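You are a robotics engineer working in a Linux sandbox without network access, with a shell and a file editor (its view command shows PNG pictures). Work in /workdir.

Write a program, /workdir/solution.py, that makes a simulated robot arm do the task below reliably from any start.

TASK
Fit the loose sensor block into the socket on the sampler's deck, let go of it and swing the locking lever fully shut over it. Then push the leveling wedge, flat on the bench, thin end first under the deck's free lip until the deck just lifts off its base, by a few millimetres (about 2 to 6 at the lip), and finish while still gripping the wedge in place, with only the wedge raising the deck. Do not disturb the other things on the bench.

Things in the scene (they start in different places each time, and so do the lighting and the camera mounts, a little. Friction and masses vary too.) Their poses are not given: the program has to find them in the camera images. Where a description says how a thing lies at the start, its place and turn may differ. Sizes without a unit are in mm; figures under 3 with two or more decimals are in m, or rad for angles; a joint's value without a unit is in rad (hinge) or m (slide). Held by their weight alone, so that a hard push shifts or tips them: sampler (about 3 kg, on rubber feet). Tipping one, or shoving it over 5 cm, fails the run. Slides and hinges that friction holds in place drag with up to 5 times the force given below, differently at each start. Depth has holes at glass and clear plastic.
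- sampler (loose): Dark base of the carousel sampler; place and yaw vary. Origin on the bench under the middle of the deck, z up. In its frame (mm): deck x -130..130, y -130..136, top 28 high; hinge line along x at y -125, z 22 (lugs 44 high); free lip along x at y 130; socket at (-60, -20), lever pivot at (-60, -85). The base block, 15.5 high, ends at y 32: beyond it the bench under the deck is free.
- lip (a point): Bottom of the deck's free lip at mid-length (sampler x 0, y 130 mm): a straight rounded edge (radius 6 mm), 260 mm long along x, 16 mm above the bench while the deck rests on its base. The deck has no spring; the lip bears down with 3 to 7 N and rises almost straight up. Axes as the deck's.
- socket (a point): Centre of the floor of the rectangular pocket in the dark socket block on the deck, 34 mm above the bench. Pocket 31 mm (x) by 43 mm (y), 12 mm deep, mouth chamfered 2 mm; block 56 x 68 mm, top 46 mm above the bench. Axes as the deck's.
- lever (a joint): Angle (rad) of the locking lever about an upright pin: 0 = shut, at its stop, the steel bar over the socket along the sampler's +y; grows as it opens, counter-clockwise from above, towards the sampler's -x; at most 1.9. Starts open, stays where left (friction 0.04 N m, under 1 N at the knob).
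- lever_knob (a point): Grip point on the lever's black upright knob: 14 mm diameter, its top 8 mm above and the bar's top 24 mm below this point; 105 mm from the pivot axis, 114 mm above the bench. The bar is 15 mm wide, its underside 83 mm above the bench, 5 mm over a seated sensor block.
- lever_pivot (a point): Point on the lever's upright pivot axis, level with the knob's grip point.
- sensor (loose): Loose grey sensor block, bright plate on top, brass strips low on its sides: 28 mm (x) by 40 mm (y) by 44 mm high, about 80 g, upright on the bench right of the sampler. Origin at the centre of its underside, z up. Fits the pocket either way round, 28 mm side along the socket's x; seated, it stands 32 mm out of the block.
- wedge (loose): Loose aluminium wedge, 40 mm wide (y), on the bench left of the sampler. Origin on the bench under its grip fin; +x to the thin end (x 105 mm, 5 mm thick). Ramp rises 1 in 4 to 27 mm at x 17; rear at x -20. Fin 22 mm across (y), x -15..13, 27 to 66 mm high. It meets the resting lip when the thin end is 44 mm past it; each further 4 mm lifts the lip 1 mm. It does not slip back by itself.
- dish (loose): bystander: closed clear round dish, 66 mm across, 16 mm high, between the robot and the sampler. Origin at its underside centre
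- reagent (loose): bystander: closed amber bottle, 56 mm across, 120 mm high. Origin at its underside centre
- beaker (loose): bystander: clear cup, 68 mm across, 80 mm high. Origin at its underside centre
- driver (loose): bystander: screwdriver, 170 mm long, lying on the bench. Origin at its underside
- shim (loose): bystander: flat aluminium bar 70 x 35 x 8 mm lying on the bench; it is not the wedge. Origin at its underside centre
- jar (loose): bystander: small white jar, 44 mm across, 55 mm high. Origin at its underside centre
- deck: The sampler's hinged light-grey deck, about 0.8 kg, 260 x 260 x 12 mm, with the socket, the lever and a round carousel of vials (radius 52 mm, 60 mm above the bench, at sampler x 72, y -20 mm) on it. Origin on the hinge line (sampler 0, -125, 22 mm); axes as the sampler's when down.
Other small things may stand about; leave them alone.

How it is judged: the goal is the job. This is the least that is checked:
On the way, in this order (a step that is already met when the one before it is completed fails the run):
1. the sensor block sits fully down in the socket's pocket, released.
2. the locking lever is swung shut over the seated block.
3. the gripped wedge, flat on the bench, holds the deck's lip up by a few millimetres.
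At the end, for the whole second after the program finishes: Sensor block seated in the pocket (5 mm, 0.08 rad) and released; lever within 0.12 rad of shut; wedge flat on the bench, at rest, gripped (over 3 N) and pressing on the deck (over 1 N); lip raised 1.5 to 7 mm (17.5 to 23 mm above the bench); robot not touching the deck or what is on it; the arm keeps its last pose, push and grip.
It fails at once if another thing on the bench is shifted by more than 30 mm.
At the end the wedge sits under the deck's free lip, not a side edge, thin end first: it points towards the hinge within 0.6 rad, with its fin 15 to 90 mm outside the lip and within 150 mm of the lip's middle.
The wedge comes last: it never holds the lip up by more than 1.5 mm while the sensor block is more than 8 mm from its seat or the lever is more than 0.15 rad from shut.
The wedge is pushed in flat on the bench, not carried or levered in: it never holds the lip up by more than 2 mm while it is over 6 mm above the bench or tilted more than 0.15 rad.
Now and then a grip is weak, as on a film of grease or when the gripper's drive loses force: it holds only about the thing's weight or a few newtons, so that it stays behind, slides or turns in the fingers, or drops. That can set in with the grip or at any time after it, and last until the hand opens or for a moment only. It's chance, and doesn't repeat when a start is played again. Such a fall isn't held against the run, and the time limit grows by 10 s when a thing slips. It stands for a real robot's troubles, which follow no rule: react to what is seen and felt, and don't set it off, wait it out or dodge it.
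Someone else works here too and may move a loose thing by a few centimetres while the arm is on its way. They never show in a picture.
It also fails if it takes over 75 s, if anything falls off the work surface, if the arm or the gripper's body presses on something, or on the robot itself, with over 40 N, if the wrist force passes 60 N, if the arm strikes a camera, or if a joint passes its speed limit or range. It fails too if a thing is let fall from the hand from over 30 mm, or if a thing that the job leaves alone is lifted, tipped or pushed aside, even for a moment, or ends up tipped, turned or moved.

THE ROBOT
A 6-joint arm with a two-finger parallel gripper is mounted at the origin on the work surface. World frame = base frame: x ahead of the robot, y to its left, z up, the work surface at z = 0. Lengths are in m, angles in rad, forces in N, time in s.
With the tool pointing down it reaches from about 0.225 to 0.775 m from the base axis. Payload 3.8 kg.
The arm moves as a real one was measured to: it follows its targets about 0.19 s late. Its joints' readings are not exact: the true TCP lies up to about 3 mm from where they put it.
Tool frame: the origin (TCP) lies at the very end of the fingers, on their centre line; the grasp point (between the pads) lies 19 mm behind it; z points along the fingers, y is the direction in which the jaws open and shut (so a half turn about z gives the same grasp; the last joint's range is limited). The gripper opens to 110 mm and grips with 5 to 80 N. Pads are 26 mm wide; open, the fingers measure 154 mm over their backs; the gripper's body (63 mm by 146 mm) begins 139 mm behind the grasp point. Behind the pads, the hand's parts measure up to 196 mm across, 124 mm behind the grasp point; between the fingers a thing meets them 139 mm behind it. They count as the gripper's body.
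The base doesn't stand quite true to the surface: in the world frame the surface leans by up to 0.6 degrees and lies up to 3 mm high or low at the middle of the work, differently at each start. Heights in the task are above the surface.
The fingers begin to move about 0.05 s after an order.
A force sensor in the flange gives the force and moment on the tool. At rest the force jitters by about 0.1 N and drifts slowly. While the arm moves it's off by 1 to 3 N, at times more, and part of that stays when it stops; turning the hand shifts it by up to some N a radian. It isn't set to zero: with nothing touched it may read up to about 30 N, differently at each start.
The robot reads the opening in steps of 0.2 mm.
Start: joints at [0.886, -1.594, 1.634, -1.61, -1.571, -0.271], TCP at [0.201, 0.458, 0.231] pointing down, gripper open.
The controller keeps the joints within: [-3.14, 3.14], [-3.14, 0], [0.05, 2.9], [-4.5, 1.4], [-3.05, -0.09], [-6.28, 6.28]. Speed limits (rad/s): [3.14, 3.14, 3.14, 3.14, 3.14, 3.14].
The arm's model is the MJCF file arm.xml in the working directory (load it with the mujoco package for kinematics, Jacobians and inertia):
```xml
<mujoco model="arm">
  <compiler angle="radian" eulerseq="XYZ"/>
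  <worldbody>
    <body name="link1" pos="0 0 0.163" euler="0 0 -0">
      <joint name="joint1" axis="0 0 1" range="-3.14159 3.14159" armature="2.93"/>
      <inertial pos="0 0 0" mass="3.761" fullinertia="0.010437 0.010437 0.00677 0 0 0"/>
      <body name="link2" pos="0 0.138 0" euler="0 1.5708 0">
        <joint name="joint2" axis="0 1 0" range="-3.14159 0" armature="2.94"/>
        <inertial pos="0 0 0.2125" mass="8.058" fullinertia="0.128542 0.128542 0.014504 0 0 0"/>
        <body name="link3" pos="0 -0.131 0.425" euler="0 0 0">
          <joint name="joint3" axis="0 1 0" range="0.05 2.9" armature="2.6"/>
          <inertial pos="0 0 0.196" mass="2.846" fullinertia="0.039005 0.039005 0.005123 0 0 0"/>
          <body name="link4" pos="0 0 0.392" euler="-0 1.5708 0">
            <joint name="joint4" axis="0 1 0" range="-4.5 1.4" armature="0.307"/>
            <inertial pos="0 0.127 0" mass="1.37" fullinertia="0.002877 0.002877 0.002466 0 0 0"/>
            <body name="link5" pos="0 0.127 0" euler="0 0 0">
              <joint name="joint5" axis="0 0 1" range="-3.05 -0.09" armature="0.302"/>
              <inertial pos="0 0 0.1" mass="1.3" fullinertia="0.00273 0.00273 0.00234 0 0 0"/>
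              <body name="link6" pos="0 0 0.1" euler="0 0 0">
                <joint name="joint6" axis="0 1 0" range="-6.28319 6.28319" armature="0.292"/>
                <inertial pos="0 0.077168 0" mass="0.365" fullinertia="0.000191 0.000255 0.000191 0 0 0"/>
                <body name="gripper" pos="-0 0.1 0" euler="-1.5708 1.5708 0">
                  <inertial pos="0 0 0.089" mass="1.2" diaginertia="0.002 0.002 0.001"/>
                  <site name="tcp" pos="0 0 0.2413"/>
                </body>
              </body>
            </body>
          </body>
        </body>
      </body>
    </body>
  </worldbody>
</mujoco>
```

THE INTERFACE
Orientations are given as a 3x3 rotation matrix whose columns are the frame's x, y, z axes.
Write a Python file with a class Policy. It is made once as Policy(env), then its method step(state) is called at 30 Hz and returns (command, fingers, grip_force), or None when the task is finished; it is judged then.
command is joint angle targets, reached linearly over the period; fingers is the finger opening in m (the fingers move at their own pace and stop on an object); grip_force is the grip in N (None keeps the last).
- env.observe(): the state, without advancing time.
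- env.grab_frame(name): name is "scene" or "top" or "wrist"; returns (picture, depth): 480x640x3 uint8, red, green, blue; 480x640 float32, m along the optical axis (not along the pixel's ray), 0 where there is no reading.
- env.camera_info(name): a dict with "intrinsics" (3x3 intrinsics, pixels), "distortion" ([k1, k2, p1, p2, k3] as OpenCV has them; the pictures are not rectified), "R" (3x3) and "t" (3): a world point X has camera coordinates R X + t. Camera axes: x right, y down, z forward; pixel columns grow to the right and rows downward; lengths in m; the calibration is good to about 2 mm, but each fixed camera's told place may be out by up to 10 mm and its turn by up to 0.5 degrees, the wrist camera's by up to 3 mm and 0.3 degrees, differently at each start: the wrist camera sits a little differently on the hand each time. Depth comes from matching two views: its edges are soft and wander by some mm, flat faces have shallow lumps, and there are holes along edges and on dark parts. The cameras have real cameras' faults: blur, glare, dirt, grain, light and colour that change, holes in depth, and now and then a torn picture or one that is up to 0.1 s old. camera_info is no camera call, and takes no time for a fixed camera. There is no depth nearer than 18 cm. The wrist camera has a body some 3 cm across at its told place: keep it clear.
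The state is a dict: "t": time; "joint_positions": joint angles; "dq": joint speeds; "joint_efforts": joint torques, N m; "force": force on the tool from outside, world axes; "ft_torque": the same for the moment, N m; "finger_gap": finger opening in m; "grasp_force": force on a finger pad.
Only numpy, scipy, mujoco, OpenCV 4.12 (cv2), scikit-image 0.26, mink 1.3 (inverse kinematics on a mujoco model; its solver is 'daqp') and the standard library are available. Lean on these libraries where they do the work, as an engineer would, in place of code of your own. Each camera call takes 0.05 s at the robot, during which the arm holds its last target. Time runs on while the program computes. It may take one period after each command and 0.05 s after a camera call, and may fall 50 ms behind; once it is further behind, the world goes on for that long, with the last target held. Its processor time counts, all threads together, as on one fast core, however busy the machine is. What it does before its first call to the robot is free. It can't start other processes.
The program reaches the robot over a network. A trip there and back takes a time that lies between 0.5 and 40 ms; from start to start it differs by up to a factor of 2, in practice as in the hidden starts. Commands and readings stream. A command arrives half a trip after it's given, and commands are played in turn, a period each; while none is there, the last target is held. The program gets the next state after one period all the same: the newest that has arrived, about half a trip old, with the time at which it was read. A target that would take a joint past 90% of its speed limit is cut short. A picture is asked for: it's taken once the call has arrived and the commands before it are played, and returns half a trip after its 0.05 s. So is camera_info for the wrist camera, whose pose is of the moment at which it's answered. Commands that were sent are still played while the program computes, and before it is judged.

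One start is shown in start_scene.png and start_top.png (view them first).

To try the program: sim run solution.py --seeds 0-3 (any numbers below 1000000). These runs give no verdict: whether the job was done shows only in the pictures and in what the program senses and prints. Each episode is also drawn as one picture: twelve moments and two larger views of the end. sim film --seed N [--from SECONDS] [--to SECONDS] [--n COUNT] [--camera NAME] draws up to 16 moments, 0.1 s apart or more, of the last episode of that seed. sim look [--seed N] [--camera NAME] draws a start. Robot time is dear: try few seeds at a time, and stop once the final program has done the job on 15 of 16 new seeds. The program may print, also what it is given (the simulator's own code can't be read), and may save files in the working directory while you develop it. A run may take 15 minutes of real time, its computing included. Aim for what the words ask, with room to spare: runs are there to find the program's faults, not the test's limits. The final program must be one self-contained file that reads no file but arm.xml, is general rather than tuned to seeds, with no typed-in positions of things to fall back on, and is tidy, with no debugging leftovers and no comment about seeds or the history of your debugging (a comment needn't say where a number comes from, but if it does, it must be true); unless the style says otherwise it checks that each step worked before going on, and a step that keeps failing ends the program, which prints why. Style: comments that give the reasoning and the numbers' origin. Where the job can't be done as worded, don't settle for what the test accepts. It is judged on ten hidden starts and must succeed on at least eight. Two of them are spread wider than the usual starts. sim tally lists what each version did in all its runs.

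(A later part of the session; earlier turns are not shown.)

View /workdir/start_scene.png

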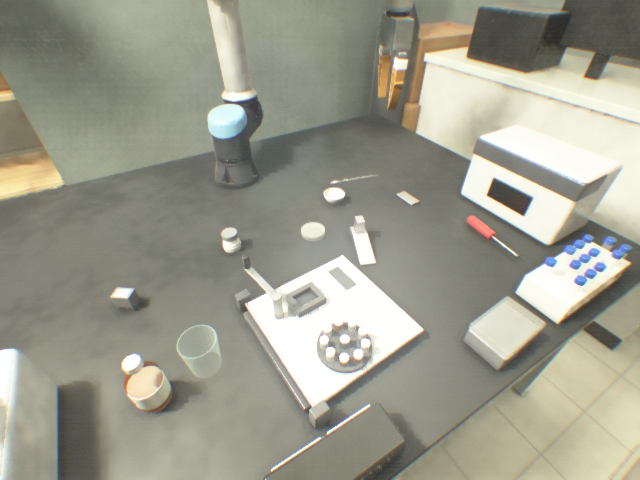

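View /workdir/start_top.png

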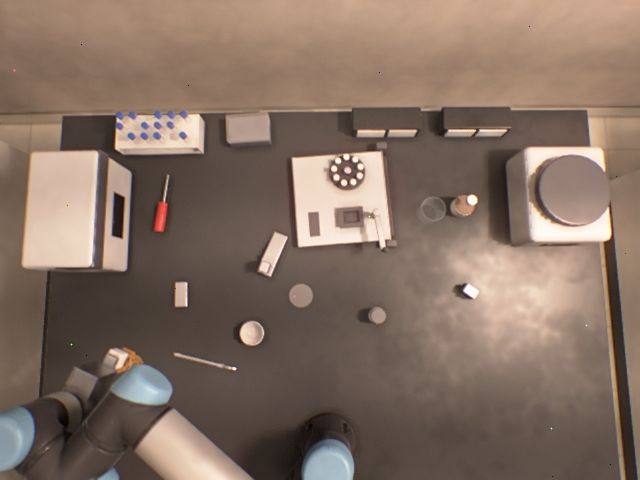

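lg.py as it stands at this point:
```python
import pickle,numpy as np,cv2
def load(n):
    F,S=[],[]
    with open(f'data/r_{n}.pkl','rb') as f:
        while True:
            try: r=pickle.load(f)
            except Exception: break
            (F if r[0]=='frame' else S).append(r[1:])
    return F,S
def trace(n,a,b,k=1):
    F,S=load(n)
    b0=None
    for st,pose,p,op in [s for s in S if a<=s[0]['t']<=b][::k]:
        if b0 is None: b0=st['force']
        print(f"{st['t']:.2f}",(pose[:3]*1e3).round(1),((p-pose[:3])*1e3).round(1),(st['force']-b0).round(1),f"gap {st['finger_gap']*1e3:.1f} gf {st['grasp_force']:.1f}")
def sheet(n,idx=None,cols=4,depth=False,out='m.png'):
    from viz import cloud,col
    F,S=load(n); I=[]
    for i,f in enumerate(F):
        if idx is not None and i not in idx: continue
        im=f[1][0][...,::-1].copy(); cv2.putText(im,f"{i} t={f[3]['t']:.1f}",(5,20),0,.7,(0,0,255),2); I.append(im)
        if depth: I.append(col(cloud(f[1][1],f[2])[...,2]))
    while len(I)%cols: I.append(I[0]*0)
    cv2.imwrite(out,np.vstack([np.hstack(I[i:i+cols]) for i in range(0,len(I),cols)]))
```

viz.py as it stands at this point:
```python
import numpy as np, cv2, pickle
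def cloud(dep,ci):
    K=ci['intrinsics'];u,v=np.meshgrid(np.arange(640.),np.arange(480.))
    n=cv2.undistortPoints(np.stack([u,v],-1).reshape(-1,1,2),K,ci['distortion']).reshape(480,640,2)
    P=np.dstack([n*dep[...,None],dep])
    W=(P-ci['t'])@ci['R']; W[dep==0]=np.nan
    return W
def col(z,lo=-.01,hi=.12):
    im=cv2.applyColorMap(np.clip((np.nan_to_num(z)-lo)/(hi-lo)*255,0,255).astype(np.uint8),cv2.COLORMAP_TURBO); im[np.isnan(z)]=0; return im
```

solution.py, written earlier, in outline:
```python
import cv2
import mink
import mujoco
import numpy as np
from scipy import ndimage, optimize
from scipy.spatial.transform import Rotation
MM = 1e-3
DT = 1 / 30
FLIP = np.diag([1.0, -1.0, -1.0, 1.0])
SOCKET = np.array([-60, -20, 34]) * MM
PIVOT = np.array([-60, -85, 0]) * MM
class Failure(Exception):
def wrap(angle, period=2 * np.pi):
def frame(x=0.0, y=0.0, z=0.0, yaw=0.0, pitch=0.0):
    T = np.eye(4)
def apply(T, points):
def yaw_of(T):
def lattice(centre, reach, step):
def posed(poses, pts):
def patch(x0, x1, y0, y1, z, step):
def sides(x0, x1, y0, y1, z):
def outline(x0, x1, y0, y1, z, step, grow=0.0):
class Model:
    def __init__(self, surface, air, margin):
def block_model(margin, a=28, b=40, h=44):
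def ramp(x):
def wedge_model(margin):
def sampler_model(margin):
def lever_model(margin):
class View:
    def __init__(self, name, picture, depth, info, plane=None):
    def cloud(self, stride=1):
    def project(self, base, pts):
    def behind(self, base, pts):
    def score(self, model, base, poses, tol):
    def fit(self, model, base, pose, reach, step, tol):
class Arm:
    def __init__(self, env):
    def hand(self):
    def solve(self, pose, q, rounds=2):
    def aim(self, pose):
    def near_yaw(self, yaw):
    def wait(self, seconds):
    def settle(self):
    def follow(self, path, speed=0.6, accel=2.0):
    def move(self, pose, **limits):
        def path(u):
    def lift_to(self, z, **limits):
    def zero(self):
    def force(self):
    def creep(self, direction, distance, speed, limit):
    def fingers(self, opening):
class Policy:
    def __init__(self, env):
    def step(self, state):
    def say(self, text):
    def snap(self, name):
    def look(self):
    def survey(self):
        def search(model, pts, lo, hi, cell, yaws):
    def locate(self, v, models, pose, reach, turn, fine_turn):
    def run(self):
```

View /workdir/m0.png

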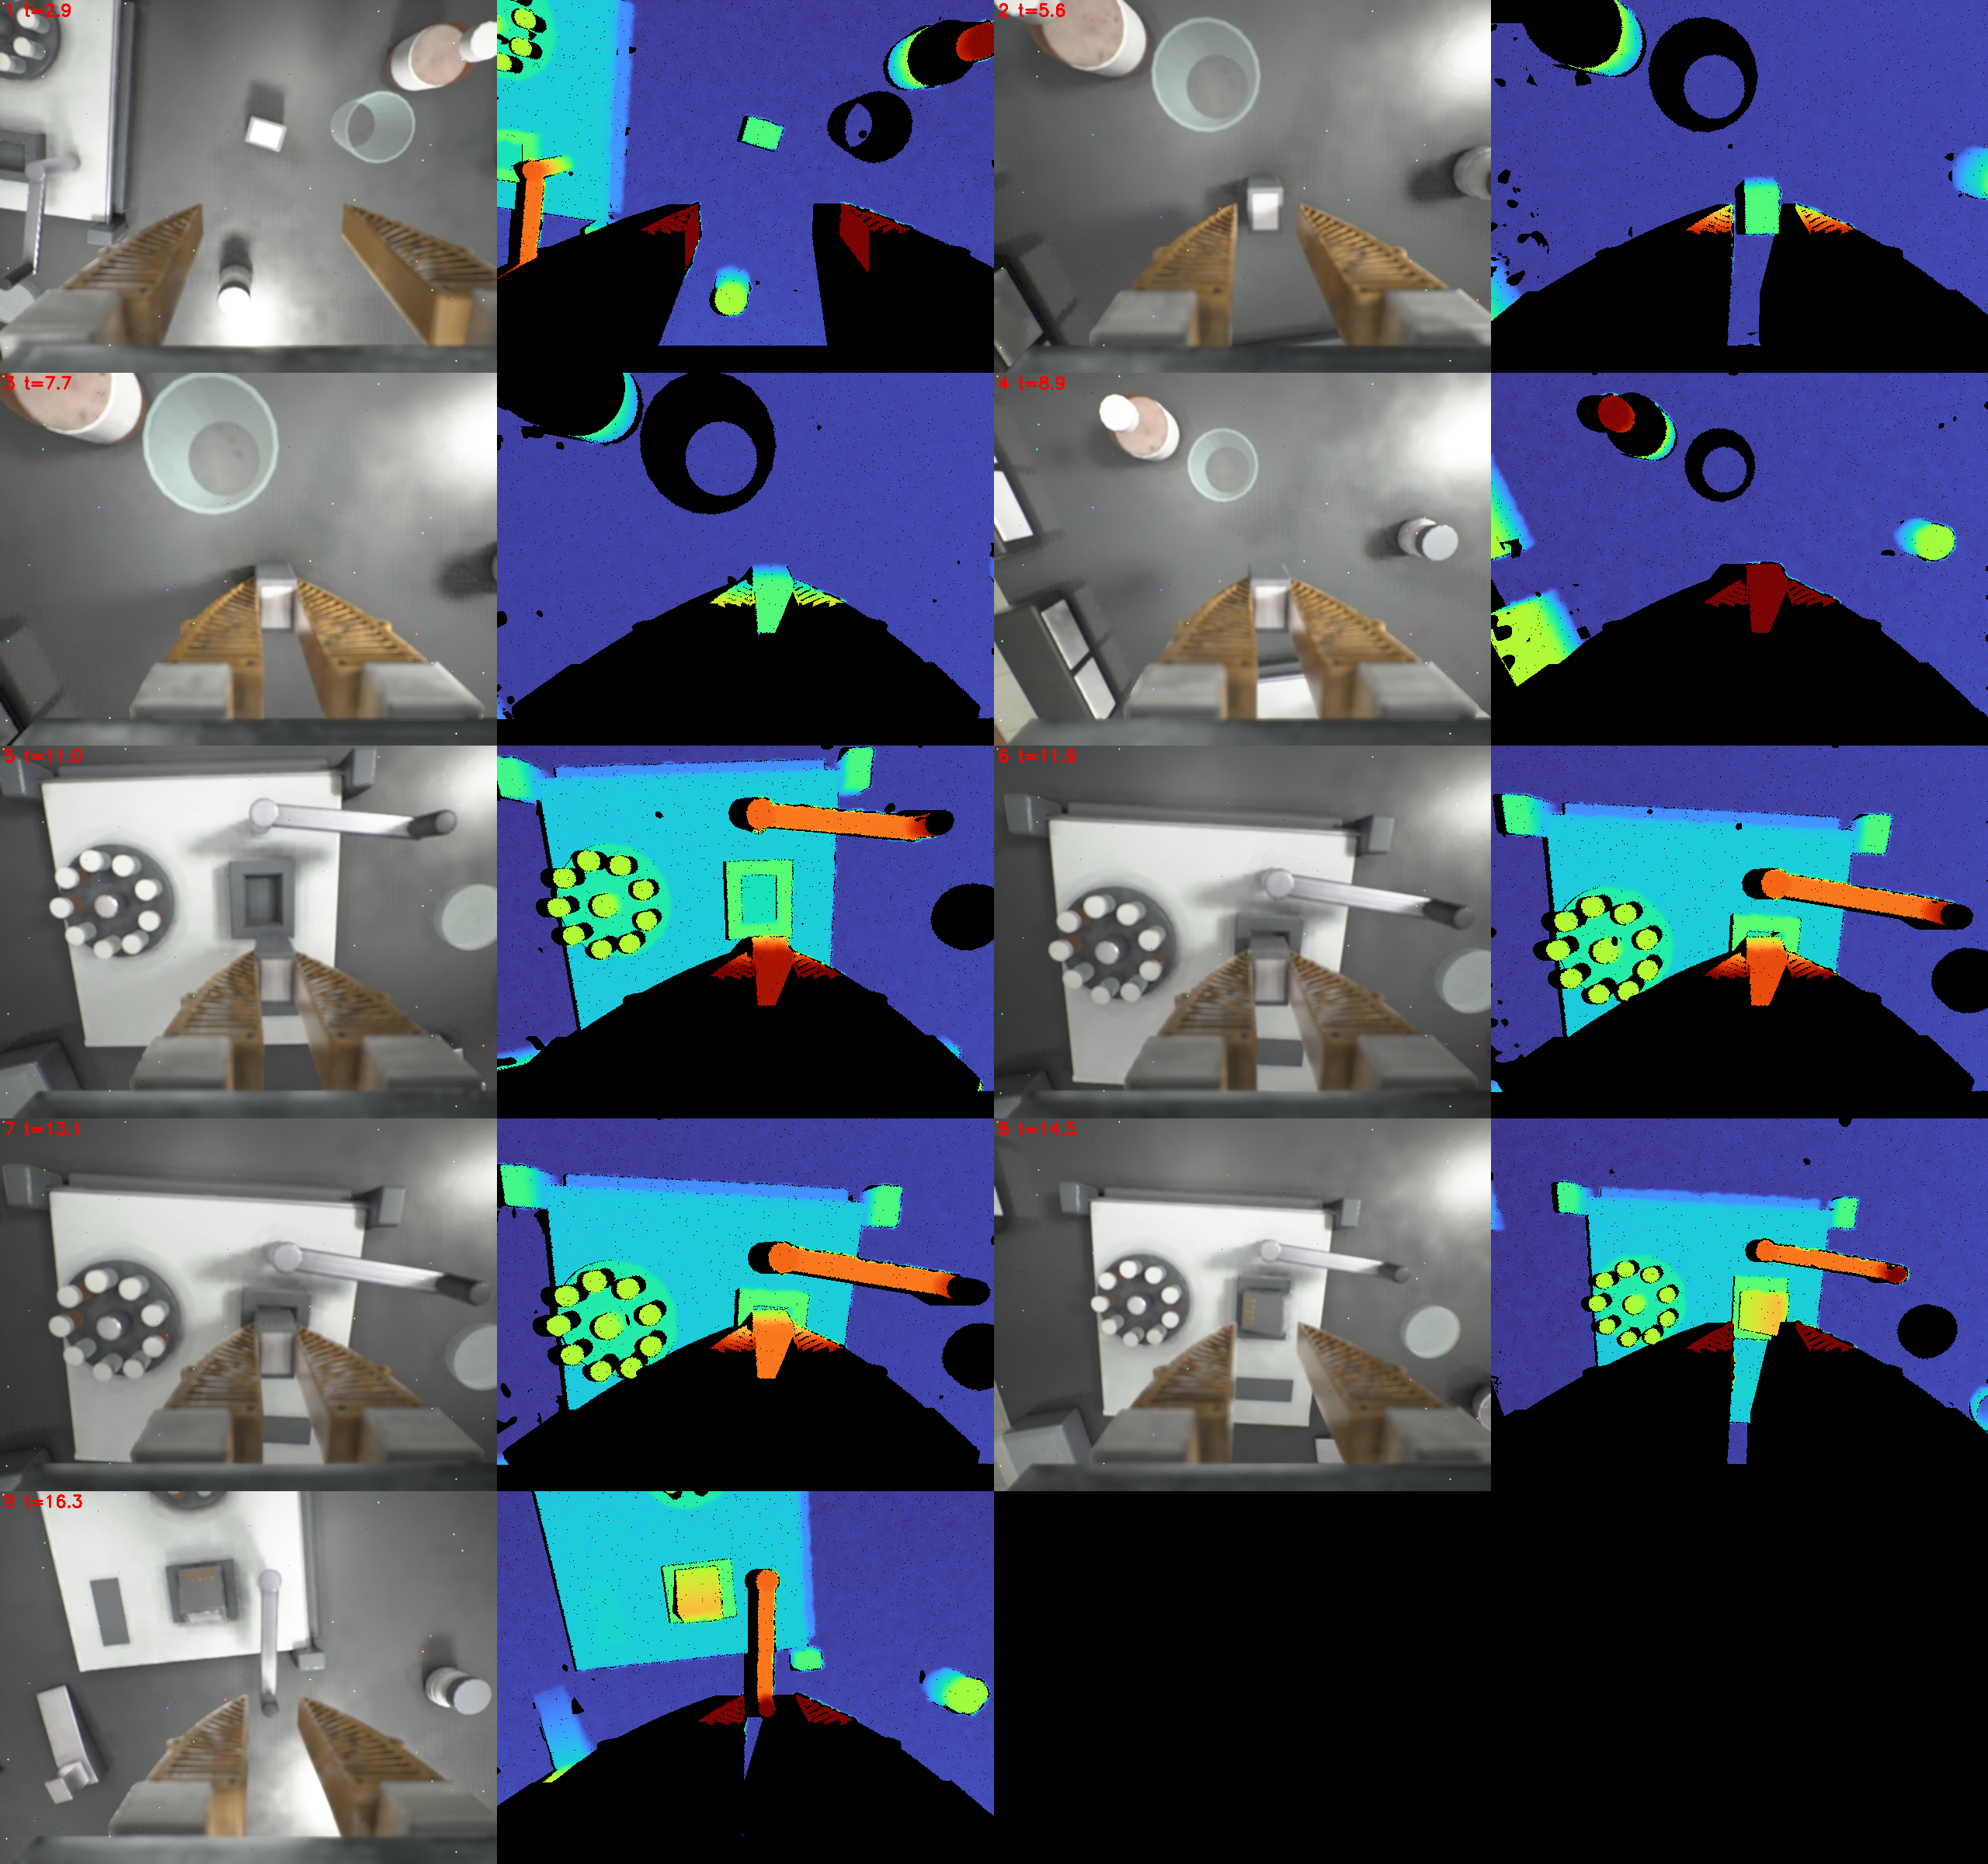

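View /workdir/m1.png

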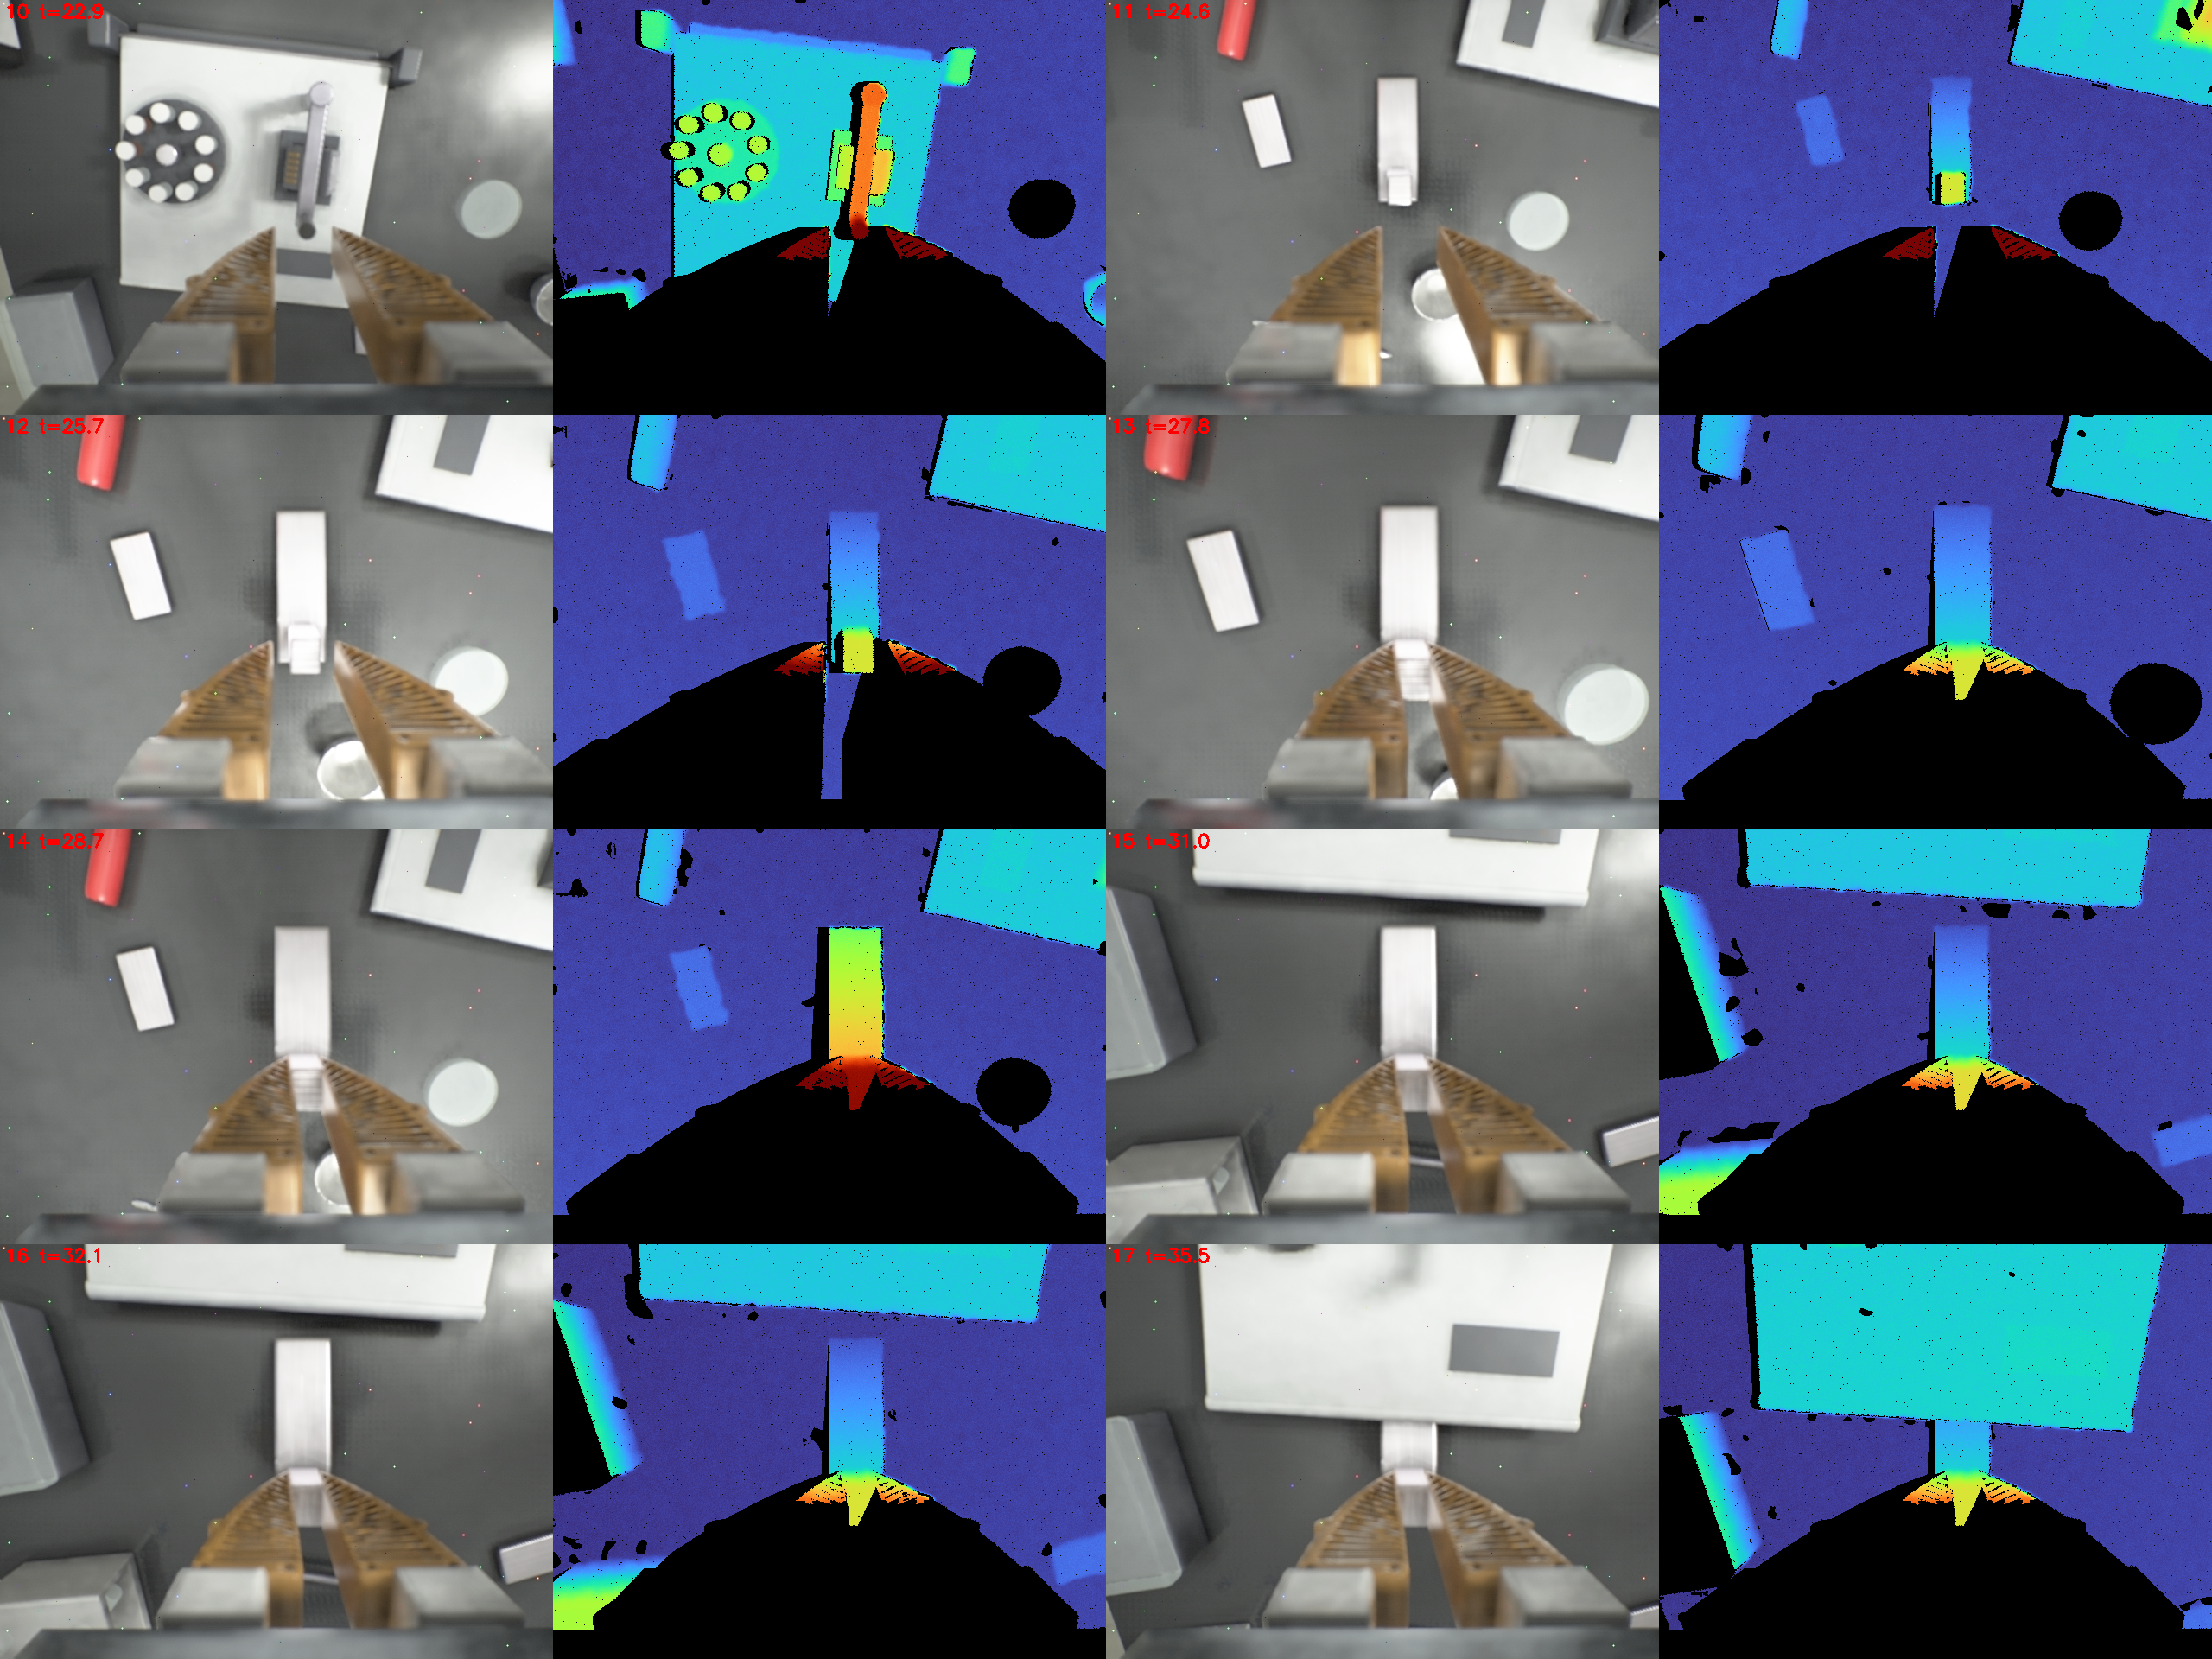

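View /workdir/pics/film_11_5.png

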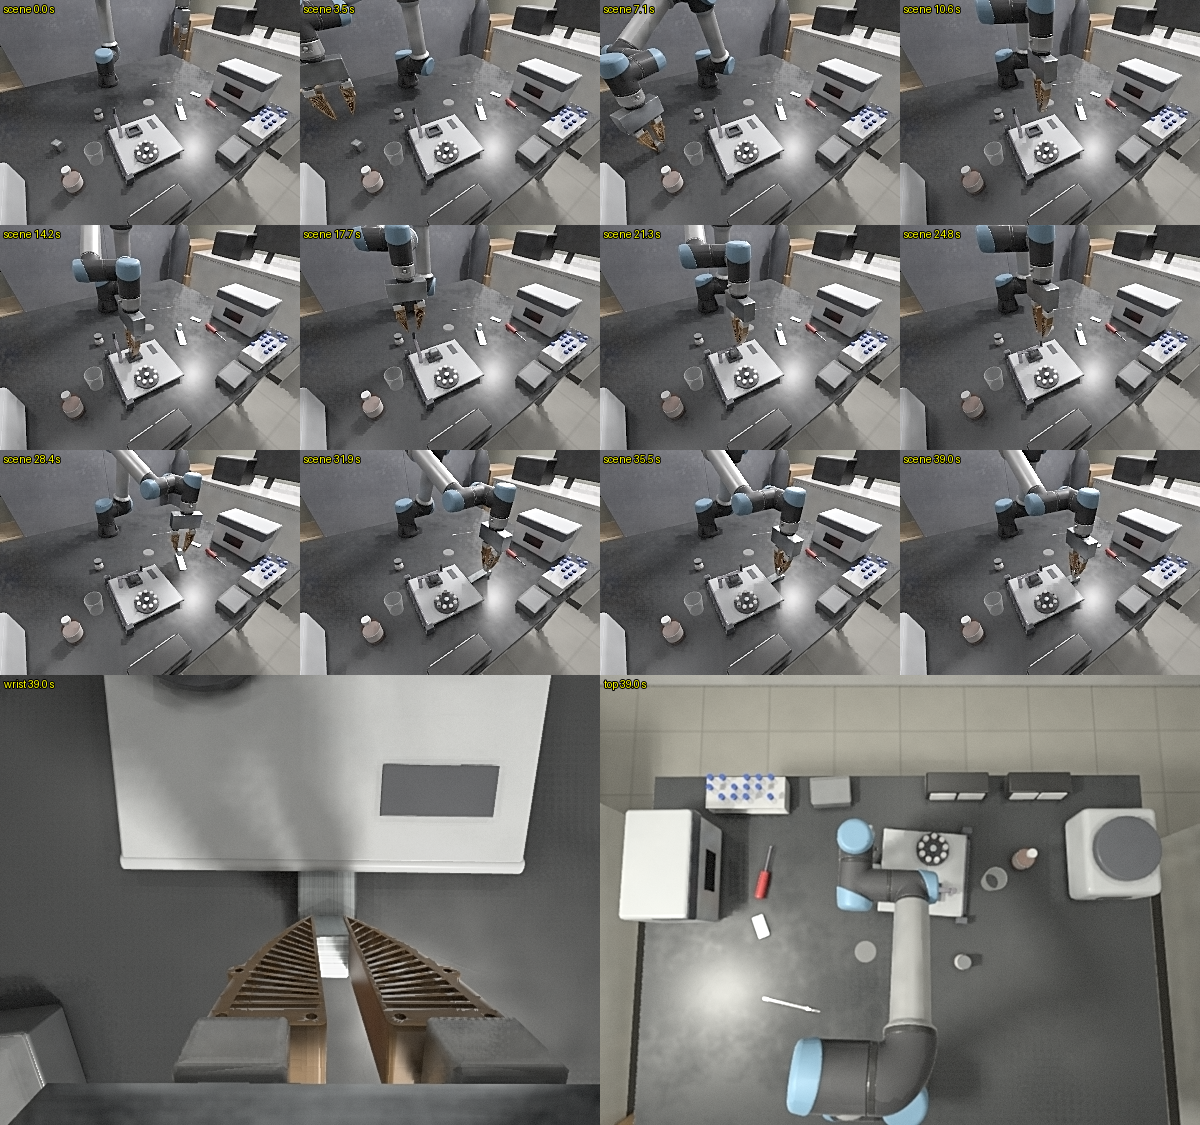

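```bash
cd /workdir; cat > t2.py <<'E'
from lg import *
from solution import *
from viz import col
R=[]
for n in ('633691','474840'):
    F,S=load(n)
    for i in (2,5,8,15):
        f=F[i]; v=View(f[0],*f[1],f[2])
        W=(v.rays*v.depth[...,None])@v.R+v.eye; z=W[...,2]; z[v.depth==0]=np.nan
        sl=(slice(130,350),slice(270,430)) if i!=15 else (slice(110,330),slice(270,430))
        R.append(cv2.resize(np.vstack([v.picture[sl][...,::-1],col(z,0,.13)[sl]]),None,fx=3,fy=3,interpolation=cv2.INTER_NEAREST))
cv2.imwrite('m0.png',np.hstack(R[:4]));cv2.imwrite('m1.png',np.hstack(R[4:]))
E
python t2.py
```

View /workdir/m0.png

View /workdir/m1.png

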